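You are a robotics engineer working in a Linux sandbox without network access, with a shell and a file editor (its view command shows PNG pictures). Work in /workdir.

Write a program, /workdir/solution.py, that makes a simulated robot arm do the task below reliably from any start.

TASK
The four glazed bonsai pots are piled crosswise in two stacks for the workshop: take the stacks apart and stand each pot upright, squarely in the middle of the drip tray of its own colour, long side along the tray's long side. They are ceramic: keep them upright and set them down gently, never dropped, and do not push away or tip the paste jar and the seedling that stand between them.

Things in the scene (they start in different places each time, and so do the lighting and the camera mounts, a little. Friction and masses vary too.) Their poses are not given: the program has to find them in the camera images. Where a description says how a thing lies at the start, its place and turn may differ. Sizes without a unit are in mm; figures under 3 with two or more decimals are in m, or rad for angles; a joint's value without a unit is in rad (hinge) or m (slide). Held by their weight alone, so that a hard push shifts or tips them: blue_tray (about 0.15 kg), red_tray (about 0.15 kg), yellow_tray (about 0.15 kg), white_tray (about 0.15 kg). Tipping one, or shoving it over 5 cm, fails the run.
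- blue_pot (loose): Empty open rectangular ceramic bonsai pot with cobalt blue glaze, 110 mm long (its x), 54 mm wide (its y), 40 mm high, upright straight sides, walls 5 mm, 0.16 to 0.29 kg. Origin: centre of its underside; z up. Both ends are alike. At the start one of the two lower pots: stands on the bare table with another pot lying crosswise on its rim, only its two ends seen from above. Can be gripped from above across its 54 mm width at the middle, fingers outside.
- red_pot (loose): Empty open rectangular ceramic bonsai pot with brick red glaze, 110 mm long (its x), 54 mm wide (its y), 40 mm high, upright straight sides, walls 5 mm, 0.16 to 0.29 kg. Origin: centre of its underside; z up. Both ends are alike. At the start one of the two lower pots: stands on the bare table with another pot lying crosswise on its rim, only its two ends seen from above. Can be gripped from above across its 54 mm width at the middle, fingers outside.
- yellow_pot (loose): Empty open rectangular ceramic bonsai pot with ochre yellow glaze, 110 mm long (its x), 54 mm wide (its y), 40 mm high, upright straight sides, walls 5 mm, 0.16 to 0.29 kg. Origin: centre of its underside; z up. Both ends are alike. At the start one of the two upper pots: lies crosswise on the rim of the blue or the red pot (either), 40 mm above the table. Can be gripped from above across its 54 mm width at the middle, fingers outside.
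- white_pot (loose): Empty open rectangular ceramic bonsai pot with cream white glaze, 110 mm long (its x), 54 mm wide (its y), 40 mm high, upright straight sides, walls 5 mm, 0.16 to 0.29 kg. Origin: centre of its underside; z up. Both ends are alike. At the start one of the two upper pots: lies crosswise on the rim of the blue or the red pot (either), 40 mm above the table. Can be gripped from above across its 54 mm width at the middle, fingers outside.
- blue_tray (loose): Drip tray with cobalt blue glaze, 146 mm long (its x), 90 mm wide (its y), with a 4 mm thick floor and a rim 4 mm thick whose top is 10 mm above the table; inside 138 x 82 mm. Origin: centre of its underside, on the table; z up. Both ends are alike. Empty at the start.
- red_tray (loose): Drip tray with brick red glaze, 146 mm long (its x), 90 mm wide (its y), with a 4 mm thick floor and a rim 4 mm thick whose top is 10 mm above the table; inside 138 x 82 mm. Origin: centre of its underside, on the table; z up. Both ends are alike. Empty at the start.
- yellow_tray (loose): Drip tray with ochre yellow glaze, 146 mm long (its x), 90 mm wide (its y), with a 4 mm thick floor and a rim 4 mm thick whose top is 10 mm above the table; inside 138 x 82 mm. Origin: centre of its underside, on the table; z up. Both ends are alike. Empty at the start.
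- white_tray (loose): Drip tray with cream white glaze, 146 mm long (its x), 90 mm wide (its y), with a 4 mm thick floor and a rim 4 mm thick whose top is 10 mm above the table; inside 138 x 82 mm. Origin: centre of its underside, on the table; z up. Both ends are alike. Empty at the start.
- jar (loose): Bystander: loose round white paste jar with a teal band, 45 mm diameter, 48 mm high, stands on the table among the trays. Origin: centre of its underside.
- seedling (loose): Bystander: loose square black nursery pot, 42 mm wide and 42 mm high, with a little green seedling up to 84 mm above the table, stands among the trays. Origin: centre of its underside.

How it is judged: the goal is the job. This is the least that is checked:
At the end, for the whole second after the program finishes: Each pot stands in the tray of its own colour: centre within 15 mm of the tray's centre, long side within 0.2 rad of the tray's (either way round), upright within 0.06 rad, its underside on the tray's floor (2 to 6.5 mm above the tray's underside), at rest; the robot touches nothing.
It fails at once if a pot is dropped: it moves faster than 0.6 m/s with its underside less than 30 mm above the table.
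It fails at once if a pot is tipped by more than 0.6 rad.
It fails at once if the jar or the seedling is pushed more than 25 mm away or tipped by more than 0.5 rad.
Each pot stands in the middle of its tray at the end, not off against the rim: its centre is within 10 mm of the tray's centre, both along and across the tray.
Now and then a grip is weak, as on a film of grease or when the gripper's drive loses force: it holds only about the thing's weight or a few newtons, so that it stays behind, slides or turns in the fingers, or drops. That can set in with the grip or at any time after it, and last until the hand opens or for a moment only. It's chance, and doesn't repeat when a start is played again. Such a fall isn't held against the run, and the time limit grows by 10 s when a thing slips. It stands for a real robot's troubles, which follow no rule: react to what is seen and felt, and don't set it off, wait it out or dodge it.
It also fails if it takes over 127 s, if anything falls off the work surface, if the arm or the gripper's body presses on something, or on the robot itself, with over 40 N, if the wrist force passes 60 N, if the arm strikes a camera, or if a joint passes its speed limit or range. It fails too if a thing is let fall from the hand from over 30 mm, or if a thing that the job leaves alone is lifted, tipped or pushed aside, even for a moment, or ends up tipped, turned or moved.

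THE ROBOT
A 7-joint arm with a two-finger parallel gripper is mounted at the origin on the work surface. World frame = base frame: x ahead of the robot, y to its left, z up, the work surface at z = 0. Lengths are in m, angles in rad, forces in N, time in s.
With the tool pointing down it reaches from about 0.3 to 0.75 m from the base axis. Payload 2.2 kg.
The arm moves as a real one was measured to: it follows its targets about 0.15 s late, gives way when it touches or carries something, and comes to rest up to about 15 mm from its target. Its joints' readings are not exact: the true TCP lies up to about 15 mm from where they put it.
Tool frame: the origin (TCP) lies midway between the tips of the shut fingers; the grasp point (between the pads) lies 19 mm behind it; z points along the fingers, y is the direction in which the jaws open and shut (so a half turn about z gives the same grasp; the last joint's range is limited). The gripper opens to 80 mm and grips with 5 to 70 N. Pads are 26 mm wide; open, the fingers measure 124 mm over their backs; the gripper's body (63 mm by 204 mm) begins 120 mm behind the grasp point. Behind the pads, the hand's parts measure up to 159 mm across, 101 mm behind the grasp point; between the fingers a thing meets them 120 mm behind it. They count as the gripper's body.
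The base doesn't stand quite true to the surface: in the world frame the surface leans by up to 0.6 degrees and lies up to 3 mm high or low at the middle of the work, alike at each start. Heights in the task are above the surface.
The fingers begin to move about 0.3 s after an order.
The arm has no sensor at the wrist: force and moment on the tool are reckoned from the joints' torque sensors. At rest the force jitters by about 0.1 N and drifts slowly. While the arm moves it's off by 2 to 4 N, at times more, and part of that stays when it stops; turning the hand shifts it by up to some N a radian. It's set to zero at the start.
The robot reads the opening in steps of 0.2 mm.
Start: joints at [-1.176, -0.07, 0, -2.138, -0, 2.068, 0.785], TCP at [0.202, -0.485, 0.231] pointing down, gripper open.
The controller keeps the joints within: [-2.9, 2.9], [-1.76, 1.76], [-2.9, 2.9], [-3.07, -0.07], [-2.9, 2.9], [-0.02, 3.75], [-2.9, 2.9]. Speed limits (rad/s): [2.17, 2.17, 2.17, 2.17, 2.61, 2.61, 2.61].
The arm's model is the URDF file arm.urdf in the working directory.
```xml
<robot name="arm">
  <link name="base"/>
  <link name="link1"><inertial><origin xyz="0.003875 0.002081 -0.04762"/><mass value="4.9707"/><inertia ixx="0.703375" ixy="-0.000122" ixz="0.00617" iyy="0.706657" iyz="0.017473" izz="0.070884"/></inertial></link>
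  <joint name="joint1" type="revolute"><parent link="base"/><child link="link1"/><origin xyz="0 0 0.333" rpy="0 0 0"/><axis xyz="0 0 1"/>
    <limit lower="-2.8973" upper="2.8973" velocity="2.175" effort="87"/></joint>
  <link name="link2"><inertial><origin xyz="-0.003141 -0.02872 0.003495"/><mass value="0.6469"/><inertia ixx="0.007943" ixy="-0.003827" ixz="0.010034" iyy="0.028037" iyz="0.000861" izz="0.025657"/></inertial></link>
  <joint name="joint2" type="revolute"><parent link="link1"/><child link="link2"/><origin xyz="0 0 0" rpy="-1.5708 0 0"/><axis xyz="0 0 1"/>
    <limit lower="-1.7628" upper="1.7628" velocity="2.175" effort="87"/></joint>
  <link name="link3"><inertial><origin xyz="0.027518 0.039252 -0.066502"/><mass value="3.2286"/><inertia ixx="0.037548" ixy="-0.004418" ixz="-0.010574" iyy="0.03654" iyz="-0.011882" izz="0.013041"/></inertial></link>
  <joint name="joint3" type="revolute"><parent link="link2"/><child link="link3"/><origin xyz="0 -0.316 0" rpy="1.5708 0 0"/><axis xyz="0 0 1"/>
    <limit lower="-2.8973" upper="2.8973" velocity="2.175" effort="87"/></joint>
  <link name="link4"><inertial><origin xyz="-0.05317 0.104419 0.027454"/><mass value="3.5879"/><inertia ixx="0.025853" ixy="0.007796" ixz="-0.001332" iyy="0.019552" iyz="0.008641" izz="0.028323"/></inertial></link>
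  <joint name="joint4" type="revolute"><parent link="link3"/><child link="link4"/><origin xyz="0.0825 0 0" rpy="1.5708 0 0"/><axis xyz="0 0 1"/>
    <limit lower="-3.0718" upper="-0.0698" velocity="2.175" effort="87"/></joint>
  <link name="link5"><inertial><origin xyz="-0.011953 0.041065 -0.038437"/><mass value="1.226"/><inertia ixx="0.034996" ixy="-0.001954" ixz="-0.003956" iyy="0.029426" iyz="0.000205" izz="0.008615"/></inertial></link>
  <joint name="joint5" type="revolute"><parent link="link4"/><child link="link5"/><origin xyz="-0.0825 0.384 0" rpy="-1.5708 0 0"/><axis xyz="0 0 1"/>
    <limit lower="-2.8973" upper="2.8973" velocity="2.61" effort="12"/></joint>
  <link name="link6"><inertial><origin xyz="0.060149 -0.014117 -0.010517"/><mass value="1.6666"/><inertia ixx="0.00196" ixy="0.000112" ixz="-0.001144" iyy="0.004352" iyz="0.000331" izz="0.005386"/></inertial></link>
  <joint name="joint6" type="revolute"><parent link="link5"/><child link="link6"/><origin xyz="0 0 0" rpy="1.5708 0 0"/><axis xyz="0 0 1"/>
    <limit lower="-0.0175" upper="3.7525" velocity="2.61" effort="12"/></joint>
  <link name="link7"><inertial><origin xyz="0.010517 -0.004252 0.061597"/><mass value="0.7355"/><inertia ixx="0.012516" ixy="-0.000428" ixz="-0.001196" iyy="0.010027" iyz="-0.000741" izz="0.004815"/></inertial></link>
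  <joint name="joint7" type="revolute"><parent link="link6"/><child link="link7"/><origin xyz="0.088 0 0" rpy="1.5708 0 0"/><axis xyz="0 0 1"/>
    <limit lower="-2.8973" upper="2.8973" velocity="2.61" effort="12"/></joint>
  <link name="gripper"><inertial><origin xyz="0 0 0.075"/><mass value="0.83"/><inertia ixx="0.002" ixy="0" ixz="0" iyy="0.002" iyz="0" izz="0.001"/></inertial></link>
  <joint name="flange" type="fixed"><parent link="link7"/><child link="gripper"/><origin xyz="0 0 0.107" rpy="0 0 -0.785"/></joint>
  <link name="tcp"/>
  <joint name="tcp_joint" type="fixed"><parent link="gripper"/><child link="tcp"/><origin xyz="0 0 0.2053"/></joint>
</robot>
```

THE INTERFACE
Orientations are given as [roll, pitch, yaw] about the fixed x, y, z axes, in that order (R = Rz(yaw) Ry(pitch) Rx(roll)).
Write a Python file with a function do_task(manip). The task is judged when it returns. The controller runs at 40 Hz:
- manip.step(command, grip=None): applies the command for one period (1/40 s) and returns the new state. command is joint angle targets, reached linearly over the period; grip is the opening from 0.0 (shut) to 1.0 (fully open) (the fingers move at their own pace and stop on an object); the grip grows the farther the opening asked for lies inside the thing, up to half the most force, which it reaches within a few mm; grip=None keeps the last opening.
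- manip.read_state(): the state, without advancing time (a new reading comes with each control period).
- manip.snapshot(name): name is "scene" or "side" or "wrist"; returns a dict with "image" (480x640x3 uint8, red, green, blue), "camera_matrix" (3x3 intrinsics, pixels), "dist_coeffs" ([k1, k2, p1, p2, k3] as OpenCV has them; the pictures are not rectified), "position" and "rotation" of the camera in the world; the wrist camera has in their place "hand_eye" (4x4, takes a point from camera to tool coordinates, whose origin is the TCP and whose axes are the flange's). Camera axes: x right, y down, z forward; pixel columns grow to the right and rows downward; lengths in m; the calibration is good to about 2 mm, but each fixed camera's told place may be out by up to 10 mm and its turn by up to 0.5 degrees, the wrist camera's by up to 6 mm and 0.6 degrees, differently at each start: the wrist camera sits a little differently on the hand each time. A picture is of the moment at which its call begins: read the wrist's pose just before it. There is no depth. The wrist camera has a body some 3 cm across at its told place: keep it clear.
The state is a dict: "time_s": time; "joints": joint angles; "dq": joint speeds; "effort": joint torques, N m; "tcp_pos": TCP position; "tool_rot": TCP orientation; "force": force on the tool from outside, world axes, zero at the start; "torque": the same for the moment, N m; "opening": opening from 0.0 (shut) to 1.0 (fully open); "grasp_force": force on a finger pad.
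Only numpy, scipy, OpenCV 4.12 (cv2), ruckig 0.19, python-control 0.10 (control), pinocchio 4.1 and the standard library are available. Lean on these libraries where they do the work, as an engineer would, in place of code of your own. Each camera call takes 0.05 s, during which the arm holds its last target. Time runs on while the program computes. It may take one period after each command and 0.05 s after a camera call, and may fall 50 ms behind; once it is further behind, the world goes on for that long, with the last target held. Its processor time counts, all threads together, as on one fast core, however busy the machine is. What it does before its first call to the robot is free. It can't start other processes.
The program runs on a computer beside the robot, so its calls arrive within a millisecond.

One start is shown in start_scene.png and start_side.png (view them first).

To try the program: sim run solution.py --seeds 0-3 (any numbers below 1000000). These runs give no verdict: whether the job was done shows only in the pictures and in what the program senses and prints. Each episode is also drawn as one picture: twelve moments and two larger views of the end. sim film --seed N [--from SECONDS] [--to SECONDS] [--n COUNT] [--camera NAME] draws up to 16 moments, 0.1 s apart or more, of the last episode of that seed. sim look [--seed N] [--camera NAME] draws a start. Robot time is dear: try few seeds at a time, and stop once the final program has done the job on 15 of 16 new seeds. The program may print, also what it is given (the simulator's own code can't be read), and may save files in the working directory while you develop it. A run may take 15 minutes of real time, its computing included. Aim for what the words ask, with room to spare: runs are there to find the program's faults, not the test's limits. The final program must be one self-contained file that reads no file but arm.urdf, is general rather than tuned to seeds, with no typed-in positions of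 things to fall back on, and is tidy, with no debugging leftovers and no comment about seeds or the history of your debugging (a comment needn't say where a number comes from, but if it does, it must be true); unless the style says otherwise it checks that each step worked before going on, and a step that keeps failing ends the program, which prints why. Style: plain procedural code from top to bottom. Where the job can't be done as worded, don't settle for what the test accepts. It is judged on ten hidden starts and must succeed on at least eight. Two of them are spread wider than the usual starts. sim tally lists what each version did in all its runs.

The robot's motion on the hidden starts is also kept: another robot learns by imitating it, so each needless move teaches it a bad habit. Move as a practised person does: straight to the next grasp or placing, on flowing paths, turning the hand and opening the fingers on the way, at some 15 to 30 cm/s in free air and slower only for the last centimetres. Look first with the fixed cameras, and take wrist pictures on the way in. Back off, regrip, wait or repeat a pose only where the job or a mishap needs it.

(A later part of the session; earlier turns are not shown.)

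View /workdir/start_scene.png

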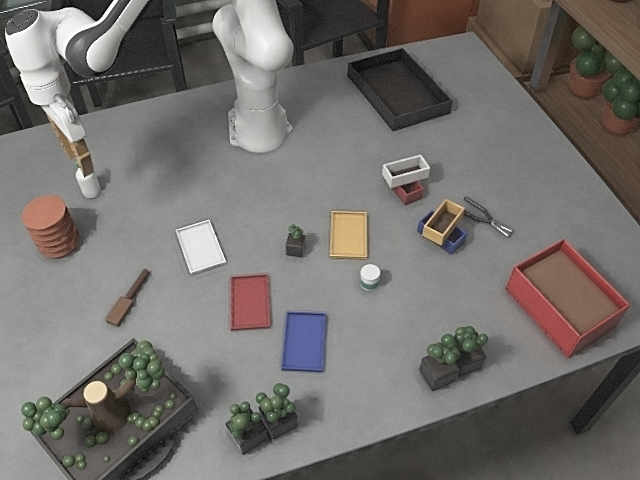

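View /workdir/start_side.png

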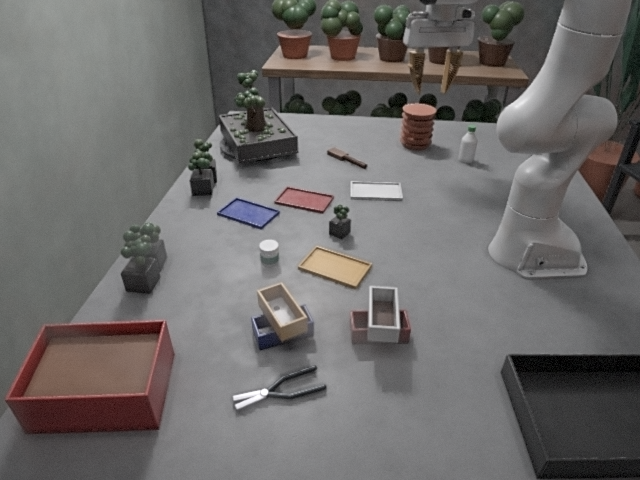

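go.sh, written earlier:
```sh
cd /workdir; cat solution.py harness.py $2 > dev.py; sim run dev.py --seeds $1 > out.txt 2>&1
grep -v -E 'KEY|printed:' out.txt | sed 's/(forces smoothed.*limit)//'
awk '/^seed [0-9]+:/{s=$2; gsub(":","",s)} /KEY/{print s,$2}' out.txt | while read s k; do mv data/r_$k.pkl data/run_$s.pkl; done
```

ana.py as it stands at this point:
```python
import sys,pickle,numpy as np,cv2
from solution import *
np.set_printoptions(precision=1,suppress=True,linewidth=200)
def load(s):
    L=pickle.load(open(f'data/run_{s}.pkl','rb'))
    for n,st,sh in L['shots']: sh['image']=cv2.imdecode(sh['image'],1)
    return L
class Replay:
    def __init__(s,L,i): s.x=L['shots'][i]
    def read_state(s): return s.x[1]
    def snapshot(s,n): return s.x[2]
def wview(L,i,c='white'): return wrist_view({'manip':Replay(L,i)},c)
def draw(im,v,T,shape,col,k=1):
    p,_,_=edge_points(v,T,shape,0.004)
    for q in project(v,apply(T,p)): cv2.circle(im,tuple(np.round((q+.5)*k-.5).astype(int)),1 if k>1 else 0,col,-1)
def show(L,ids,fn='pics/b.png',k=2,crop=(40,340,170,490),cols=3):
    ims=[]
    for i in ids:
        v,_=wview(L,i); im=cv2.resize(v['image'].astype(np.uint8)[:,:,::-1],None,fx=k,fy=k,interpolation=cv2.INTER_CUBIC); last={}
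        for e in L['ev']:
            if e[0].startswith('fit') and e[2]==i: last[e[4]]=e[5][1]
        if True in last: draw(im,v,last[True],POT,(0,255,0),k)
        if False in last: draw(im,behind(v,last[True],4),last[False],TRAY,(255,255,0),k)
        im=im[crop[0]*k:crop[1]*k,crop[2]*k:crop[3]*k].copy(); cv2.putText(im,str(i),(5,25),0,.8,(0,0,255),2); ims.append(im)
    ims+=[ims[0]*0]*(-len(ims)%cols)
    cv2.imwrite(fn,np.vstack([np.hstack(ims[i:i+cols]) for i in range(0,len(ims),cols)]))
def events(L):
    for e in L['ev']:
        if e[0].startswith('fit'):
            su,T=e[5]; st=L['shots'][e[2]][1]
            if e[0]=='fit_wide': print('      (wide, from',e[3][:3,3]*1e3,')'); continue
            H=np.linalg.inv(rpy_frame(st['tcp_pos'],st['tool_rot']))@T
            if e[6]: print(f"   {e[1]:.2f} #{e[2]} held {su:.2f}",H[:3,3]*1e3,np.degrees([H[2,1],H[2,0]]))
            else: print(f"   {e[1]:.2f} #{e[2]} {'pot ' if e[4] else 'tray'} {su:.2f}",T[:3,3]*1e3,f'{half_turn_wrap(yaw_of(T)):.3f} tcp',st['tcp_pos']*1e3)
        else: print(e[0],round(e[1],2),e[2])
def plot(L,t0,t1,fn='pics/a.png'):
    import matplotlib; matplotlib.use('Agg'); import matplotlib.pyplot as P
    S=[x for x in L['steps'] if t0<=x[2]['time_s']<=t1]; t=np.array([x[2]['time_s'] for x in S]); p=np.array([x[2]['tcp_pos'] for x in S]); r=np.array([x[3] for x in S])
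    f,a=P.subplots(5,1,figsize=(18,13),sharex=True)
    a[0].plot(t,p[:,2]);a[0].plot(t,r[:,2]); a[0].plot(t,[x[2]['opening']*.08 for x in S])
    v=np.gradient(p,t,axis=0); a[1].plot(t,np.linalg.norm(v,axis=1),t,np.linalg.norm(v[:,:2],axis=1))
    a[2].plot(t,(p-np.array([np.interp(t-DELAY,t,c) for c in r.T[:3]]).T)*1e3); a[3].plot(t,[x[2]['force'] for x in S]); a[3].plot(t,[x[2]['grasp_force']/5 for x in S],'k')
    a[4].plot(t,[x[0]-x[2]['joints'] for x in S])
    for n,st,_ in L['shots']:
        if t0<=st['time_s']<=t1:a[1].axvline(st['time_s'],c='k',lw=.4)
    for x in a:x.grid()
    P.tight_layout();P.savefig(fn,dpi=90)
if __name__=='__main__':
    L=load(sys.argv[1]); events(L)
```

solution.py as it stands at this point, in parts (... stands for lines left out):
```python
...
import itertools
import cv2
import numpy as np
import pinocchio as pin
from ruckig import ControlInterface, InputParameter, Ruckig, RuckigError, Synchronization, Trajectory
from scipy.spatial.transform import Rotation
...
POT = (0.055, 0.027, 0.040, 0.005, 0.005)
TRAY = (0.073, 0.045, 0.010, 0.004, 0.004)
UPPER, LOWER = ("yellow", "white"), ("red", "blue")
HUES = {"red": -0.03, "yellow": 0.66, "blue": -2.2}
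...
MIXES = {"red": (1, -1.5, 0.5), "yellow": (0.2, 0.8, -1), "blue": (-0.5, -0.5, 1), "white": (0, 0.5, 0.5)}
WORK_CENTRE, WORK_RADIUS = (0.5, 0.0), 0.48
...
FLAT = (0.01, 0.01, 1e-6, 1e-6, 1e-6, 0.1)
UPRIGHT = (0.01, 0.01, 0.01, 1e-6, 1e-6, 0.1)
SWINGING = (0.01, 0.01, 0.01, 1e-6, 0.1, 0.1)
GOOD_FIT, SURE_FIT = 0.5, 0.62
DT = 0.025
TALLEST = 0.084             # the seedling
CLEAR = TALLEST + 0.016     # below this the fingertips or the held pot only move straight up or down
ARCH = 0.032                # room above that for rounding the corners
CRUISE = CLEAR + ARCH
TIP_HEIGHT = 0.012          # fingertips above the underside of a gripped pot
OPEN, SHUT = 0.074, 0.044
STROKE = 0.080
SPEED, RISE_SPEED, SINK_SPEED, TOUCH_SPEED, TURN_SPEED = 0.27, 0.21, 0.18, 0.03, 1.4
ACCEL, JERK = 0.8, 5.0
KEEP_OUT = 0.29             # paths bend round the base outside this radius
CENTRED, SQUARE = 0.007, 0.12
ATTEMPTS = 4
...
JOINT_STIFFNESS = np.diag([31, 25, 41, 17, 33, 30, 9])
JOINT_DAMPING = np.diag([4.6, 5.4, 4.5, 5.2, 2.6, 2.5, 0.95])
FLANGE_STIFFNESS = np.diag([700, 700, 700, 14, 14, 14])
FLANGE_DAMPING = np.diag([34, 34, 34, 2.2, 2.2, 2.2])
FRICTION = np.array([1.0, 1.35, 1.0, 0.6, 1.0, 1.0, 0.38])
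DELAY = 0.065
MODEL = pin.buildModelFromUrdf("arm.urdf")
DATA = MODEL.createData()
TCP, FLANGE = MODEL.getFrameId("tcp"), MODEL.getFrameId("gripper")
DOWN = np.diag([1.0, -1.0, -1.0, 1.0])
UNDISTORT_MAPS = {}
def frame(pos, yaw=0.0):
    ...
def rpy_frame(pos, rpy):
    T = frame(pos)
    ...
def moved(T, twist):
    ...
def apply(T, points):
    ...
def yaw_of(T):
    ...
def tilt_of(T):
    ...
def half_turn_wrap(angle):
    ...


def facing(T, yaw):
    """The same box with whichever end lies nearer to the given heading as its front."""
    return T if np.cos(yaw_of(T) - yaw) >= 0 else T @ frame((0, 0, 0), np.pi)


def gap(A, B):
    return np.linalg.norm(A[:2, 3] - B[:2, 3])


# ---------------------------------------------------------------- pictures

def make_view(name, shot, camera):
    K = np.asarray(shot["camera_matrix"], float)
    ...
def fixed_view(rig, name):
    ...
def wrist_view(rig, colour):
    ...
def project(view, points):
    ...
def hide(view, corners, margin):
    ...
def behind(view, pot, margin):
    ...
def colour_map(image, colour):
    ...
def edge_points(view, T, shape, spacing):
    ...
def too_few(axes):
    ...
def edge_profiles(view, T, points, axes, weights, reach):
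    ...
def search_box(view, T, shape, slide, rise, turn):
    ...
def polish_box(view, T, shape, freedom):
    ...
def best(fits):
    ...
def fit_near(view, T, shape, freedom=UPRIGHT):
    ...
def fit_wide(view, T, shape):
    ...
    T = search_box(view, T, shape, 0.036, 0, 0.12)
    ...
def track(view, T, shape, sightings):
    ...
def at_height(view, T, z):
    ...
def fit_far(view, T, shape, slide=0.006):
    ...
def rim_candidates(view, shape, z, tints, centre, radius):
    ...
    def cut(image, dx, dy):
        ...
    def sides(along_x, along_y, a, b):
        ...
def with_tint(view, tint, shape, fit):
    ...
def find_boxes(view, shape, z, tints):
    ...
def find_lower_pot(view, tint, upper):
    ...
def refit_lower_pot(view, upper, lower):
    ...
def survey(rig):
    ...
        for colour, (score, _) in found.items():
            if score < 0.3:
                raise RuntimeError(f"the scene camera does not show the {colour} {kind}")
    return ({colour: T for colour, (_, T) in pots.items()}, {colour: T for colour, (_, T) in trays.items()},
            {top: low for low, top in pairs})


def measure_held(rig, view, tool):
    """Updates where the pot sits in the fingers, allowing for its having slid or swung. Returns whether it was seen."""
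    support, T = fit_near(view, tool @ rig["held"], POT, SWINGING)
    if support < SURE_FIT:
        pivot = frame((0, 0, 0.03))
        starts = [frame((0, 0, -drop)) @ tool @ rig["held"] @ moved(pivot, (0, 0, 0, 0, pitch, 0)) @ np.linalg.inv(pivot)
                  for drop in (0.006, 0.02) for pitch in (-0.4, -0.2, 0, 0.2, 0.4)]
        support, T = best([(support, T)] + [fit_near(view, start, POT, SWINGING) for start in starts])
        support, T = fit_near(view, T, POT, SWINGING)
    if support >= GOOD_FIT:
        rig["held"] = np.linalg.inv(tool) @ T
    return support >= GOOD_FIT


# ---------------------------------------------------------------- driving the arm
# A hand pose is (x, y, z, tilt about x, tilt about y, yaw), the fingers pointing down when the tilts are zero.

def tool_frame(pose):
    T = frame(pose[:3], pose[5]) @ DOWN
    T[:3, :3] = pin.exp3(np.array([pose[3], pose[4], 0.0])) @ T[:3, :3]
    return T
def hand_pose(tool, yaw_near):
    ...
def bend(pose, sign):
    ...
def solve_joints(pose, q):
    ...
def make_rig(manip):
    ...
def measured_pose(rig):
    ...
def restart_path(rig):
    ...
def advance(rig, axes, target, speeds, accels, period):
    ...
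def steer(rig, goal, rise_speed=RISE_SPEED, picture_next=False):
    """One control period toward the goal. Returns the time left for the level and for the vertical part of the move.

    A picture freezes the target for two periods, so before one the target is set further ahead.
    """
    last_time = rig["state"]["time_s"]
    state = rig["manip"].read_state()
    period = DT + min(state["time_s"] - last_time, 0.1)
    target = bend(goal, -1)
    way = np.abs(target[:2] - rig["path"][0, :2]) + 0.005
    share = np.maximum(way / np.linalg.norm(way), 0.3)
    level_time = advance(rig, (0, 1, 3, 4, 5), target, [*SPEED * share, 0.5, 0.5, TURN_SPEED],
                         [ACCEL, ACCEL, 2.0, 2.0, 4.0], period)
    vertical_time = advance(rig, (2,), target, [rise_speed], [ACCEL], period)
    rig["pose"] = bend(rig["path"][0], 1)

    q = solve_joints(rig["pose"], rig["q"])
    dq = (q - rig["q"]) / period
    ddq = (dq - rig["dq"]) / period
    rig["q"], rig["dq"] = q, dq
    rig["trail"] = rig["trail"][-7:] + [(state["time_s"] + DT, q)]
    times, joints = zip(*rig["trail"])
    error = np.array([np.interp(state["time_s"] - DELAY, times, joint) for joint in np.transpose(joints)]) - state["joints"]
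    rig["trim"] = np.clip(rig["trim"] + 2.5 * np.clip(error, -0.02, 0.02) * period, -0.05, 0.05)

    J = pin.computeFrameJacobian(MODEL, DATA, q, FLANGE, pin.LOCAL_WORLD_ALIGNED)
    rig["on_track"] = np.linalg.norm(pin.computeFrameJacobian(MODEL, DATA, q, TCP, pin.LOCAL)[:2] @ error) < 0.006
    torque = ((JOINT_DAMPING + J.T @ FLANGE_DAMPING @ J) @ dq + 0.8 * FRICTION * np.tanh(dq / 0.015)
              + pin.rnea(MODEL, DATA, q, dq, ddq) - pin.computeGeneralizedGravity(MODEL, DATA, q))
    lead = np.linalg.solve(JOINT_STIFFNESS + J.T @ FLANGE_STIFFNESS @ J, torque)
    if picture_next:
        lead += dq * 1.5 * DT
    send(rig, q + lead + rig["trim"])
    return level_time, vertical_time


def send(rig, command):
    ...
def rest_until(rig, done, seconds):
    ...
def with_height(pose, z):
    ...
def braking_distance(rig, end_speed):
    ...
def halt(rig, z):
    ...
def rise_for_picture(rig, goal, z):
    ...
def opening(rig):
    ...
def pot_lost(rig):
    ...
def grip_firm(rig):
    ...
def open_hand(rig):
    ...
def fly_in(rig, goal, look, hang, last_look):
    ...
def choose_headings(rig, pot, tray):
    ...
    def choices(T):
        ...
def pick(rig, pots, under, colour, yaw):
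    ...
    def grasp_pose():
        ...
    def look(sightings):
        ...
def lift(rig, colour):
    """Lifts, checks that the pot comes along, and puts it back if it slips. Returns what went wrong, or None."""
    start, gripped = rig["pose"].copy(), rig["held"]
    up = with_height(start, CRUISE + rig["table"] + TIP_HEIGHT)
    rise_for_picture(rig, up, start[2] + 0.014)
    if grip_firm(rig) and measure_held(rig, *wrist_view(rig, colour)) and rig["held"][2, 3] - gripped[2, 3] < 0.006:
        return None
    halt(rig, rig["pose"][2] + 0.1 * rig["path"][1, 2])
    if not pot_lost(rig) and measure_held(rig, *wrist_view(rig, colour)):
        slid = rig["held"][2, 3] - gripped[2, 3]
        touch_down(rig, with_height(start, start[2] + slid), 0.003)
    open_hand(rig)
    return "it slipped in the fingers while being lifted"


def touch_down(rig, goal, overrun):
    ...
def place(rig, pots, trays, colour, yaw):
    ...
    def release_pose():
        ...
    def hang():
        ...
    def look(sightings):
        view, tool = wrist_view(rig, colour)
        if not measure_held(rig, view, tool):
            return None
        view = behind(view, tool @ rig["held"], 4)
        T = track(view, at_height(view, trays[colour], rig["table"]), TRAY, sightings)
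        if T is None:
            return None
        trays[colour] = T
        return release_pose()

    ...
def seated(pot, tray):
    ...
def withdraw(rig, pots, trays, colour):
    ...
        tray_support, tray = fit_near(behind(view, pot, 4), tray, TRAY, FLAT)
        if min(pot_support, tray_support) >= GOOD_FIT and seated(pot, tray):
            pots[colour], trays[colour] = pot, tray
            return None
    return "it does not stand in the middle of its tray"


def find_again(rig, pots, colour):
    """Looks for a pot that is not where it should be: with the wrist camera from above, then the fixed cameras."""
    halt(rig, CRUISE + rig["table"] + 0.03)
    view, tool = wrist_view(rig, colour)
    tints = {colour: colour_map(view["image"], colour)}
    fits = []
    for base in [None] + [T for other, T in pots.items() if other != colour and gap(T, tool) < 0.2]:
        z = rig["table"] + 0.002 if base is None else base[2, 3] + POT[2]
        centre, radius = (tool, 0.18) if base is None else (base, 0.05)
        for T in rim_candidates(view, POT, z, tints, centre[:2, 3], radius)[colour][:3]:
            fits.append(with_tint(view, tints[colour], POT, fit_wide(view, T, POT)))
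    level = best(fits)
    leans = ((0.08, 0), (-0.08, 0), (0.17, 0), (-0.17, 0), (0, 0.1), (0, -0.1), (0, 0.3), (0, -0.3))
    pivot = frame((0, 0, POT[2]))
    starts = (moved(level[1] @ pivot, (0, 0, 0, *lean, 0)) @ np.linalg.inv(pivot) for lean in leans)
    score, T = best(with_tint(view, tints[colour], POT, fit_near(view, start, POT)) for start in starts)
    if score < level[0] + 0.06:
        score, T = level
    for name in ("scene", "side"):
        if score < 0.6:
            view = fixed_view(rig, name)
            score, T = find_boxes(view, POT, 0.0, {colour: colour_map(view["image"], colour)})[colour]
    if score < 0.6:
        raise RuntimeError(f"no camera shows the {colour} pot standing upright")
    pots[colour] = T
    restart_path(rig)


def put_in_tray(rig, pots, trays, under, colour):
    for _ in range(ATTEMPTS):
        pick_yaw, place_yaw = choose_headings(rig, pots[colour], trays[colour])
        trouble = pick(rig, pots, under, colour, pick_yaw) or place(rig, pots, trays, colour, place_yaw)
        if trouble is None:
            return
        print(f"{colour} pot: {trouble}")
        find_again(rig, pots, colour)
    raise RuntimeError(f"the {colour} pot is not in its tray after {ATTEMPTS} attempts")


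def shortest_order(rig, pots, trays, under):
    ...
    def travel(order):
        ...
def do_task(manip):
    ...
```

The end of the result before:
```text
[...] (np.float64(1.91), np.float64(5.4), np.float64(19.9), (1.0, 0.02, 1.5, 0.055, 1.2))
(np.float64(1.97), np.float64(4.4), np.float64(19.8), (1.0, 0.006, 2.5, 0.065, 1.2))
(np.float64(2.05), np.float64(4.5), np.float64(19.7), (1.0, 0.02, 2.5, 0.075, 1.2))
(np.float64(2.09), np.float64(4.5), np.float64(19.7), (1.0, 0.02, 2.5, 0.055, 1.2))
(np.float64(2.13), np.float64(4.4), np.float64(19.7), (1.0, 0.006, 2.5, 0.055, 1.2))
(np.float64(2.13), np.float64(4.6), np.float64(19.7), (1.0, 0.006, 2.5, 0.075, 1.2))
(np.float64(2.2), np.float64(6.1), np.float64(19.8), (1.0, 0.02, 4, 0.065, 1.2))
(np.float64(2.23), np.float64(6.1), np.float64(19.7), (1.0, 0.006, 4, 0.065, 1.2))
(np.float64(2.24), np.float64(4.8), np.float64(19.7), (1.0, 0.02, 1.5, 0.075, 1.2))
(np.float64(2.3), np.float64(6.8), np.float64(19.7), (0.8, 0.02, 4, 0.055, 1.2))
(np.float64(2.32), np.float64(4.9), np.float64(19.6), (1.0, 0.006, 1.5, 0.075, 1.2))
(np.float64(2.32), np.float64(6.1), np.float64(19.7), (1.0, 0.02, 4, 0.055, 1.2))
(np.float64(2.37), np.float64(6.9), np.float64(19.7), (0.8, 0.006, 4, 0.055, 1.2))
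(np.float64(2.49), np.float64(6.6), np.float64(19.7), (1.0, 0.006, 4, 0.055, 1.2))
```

```bash
cd /workdir; python - <<'E'
s=open('solution.py').read()
def R(a,b,n=1):
    global s
    assert s.count(a)==n,(s.count(a),a)
    s=s.replace(a,b)
def between(a,b,new):
    global s
    i=s.index(a); j=s.index(b,i); s=s[:i]+new+s[j:]
R('+ 2.5 * np.clip(error','+ 2.0 * np.clip(error'); R('dq * 1.5 * DT','dq * 1.2 * DT')
between('def measure_held(','# ---------------------------------------------------------------- driving','''def measure_held(rig, view, tool, tolerance):
    """Updates where the pot sits in the fingers if it has slid or swung by more than the tolerance.

    Returns whether it was seen.
    """
    def shift(T):
        ends = np.array([[-POT[0], 0, POT[2]], [POT[0], 0, POT[2]]])
        return np.abs(apply(T, ends) - apply(expected, ends)).max()

    expected = tool @ rig["held"]
    support, T = fit_near(view, expected, POT, SWINGING)
    if support < GOOD_FIT or shift(T) > 0.006:
        starts = [frame((0, 0, -drop)) @ leaned(expected, 0, pitch)
                  for drop in (0.008, 0.022) for pitch in (-0.4, -0.2, 0, 0.2, 0.4)]
        _, T = best([(support, T)] + [fit_near(view, start, POT, SWINGING) for start in starts])
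        support, T = fit_near(view, T, POT, SWINGING)
    if support >= GOOD_FIT and shift(T) > tolerance:
        rig["held"] = np.linalg.inv(tool) @ T
    return support >= GOOD_FIT


''')
R('''def gap(A, B):''','''def leaned(pot, roll, pitch):
    """The pot tilted about the middle of its rim."""
    return moved(pot @ frame((0, 0, POT[2])), (0, 0, 0, roll, pitch, 0)) @ frame((0, 0, -POT[2]))


def gap(A, B):''')
R('''    pivot = frame((0, 0, POT[2]))
    starts = (moved(level[1] @ pivot, (0, 0, 0, *lean, 0)) @ np.linalg.inv(pivot) for lean in leans)
''','''    starts = (leaned(level[1], *lean) for lean in leans)
''')
R('measure_held(rig, *wrist_view(rig, colour))','measure_held(rig, *wrist_view(rig, colour), 0)',2)
R('measure_held(rig, view, tool):\n            return None','measure_held(rig, view, tool, 0.0035):\n            return None')
open('solution.py','w').write(s)
E
cat >> ana.py <<'E'
E
cat > fin.py <<'E'
from ana import *
def summary(s):
    L=load(s); pots,trays,_=L['survey']; out=[]; ims=[]
    if 'end' in L:
      sh=L['end']['scene']; v=make_view('scene',sh,rpy_frame(sh['position'],sh['rotation']))
      for c in pots:
        sp,P=fit_far(v,trays[c]@frame((0,0,.004)),POT,.012); st,T=fit_far(behind(v,P,1),trays[c],TRAY,.004)
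        o=np.linalg.inv(T)@P; out.append(f"{c[0]}({o[0,3]*1e3:4.1f},{o[1,3]*1e3:4.1f},{half_turn_wrap(yaw_of(o)):5.2f}|{sp:.1f})")
    W=[];mode=None;S={}
    for e in L['ev']:
        if e[0] in ('pick','place','withdraw','lift','find_again'): mode=e[0]
        if e[0]=='fit_near':
            k=(mode,'held' if e[6] else 'pot' if e[4] else 'tray'); S.setdefault(k,{}); S[k][e[2]]=max(S[k].get(e[2],0),e[5][0]) 
            if mode=='withdraw':
                if e[4]: P=e[5][1]
                else: o=np.linalg.inv(e[5][1])@P; W.append(f"({o[0,3]*1e3:4.1f},{o[1,3]*1e3:4.1f})")
    print(s,'scene',*out,'\n   wrist',*W,'\n   min support',*[f"{k[0]}/{k[1]} {min(x.values()):.2f}" for k,x in S.items() if k[0]!='find_again'],
          f"| Fz max {max(x[2]['force'][2] for x in L['steps']):.0f} shots {len(L['shots'])}")
for s in sys.argv[1:]: summary(s)
E
bash go.sh 3-5; python fin.py 3 4 5; python -c "
from ana import *; plot(load(4),0,40)"
```

View /workdir/pics/a.png

```text
seed 3: ran (30.83 s, 0.73 s of it while the program computed)
  peaks : {'wrist_N': 6.85, 'joint_speed': 0.62}
    all four pots stand in their trays
seed 4: ran (30.84 s, 0.64 s of it while the program computed)
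  peaks : {'wrist_N': 7.55, 'joint_speed': 0.53}
    all four pots stand in their trays
seed 5: ran (29.79 s, 0.77 s of it while the program computed)
  peaks : {'wrist_N': 4.74, 'joint_speed': 0.6}
    all four pots stand in their trays
seed 3 drawn, picture: /workdir/pics/film_33_3.png
seed 4 drawn, picture: /workdir/pics/film_33_4.png
seed 5 drawn, picture: /workdir/pics/film_33_5.png
3 run
3 scene y(-1.9, 3.9, 0.01|1.0) w(-1.5,-0.6,-0.04|1.0) r(-5.4,-6.3,-0.05|1.0) b(-1.7,-4.1,-0.02|0.9) 
   wrist (-1.3,-1.3) (-5.3, 0.2) ( 0.9,-1.3) ( 0.3,-3.4) 
   min support pick/pot 0.75 lift/held 0.72 place/held 0.64 place/tray 0.82 withdraw/pot 0.62 withdraw/tray 0.87 | Fz max 9 shots 39
4 scene y(-0.8,-1.5,-0.02|0.9) w( 1.8, 2.6, 0.06|1.0) r(-3.5,-6.5,-0.02|0.8) b(-1.2, 3.7, 0.00|0.9) 
   wrist (-0.1, 3.1) ( 1.8,-3.2) (-3.4, 2.8) (-3.4, 1.1) 
   min support pick/pot 0.00 lift/held 0.82 place/held 0.56 place/tray 0.00 withdraw/pot 0.70 withdraw/tray 0.74 | Fz max 16 shots 40
5 scene y( 0.6,-1.9,-0.07|1.0) w(12.6,18.2,-0.15|0.6) r( 1.6, 2.2,-0.03|0.9) b( 1.5,-2.9,-0.01|0.9) 
   wrist (-2.7, 2.6) ( 3.3,-3.3) (-0.8, 3.1) (-1.1, 3.1) 
   min support pick/pot 0.47 lift/held 0.73 place/held 0.74 place/tray 0.82 withdraw/pot 0.71 withdraw/tray 0.77 | Fz max 11 shots 40
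```

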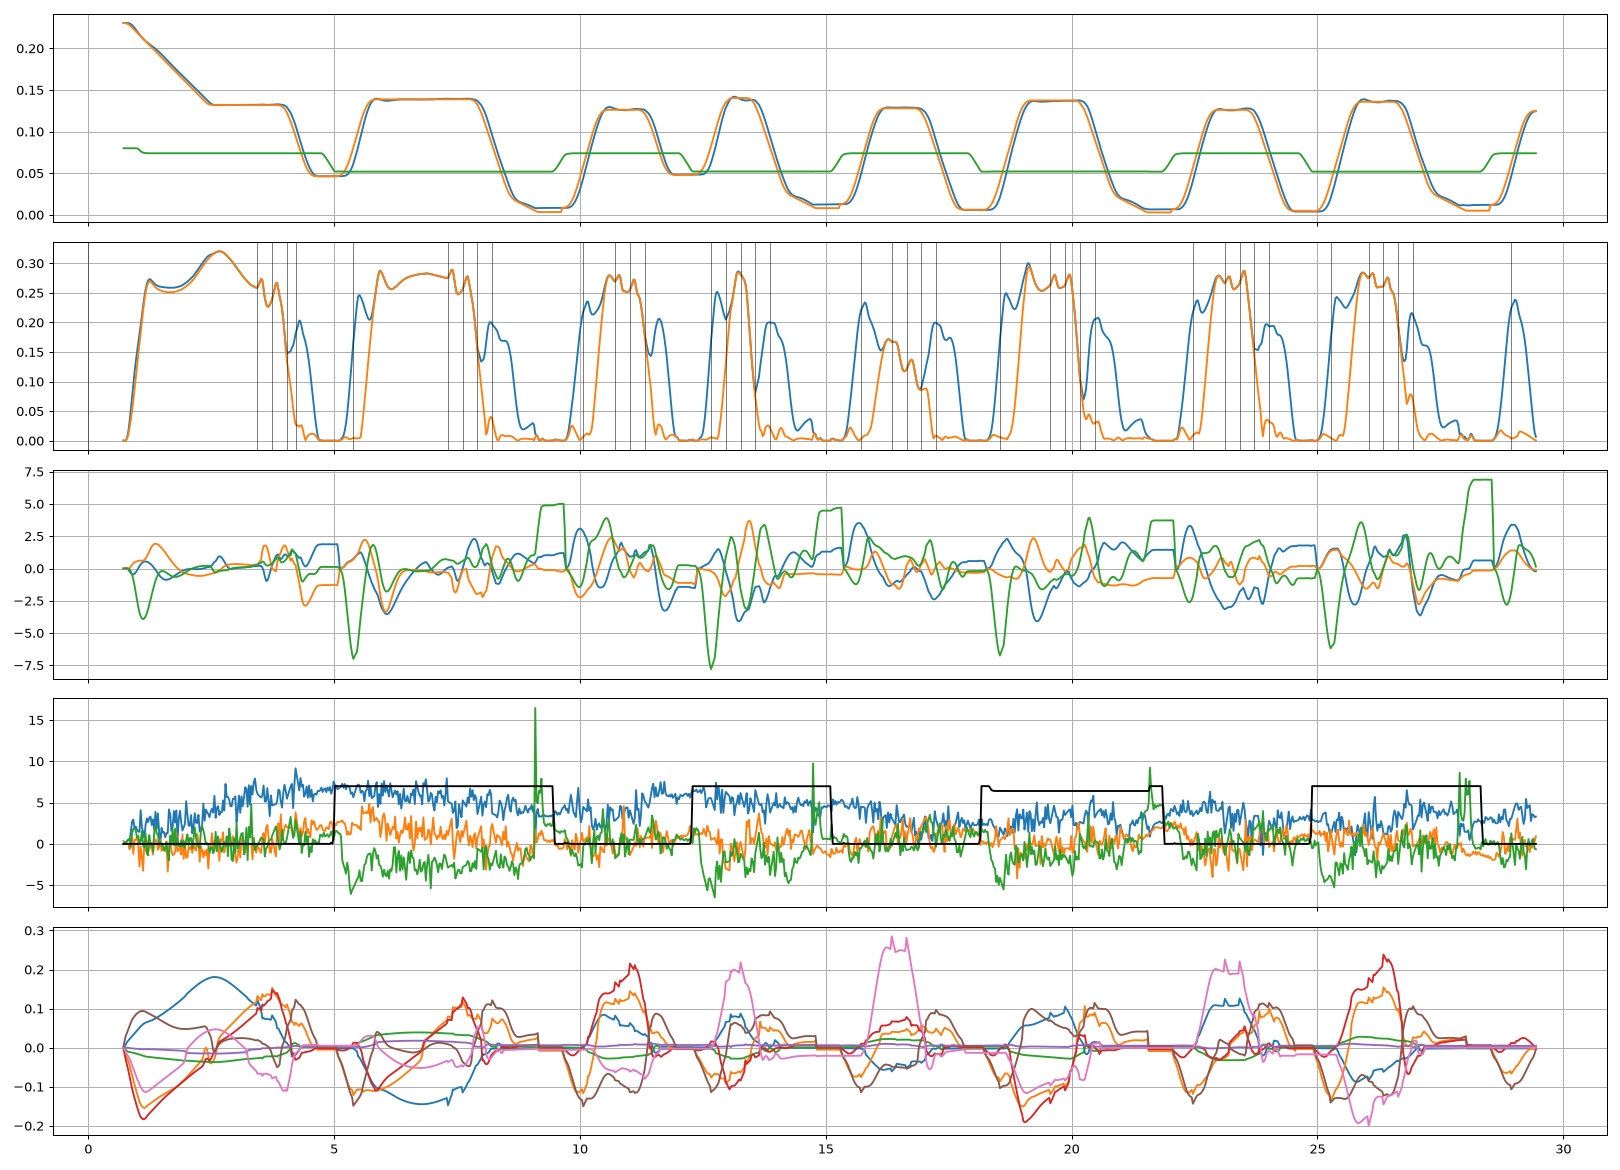

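```bash
cd /workdir; cat > wd.py <<'E'
from ana import *
rows=[]
for s in sys.argv[1:]:
    L=load(s); ims=[]; mode=None; last={}
    for e in L['ev']:
        if e[0] in ('pick','withdraw','find_again','place'): mode=e[0]; c=e[2][0]
        if e[0]=='fit_near' and mode=='withdraw' and not e[4]: last[c]=(e[2],e[5][1])
    for c,(i,T) in last.items():
        v,_=wview(L,i); H=v['P']@facing(T,0)@np.array([[0,-.0005,.06],[-.0005,0,.09],[0,0,0],[0,0,1]])[[0,1,2,3]] if 0 else None
        im=v['image'].astype(np.uint8)[:,:,::-1].copy()
        P=[e for e in L['ev'] if e[0]=='fit_near' and e[2]==i and e[4]][-1][5][1]
        draw(im,v,P,POT,(0,255,0)); draw(im,behind(v,P,4),T,TRAY,(255,255,0)); ims.append(cv2.resize(im[60:440,190:470],None,fx=1.6,fy=1.6))
    ims+=[np.zeros((608,448,3),np.uint8)]*(4-len(ims)); rows.append(np.hstack(ims))
cv2.imwrite('pics/b.png',np.vstack(rows))
E
python wd.py 3 4 5; python ana.py 3 | sed -n '/place.*red/,/pick/p' | grep -v wide
```

View /workdir/pics/b.png

View /workdir/pics/film_33_5.png

```text
place 10.81 ['red']
   11.73 #15 held 0.76 [-1.5  0.4 10.8] [-0.   0.5]
   11.73 #15 tray 0.82 [359.3 283.3  -3.6] -0.235 tcp [411.7 124.5 142.7]
   12.03 #16 held 0.73 [-1.4  0.4 10.9] [-0.   0.3]
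   12.03 #16 tray 0.94 [362.7 285.7  -2.8] -0.234 tcp [390.  201.3 145.1]
   12.33 #17 held 0.64 [-1.   0.4 10.8] [-0.  -0.1]
   12.33 #17 tray 1.03 [365.7 286.7   2.3] -0.239 tcp [372.3 271.5 142.7]
   12.63 #18 held 0.64 [-0.9  0.4 10.7] [-0.  -0.1]
   12.63 #18 tray 1.06 [365.  288.3   2. ] -0.237 tcp [364.8 286.4 100. ]
touch_down 12.71 []
open_hand 13.63 []
withdraw 14.11 ['red']
   14.56 #19 pot  0.72 [368.7 287.6   5.3] -0.241 tcp [371.2 290.8  51. ]
   14.56 #19 tray 0.98 [363.6 289.    1.3] -0.237 tcp [371.2 290.8  51. ]
pick 14.56 ['yellow']
```

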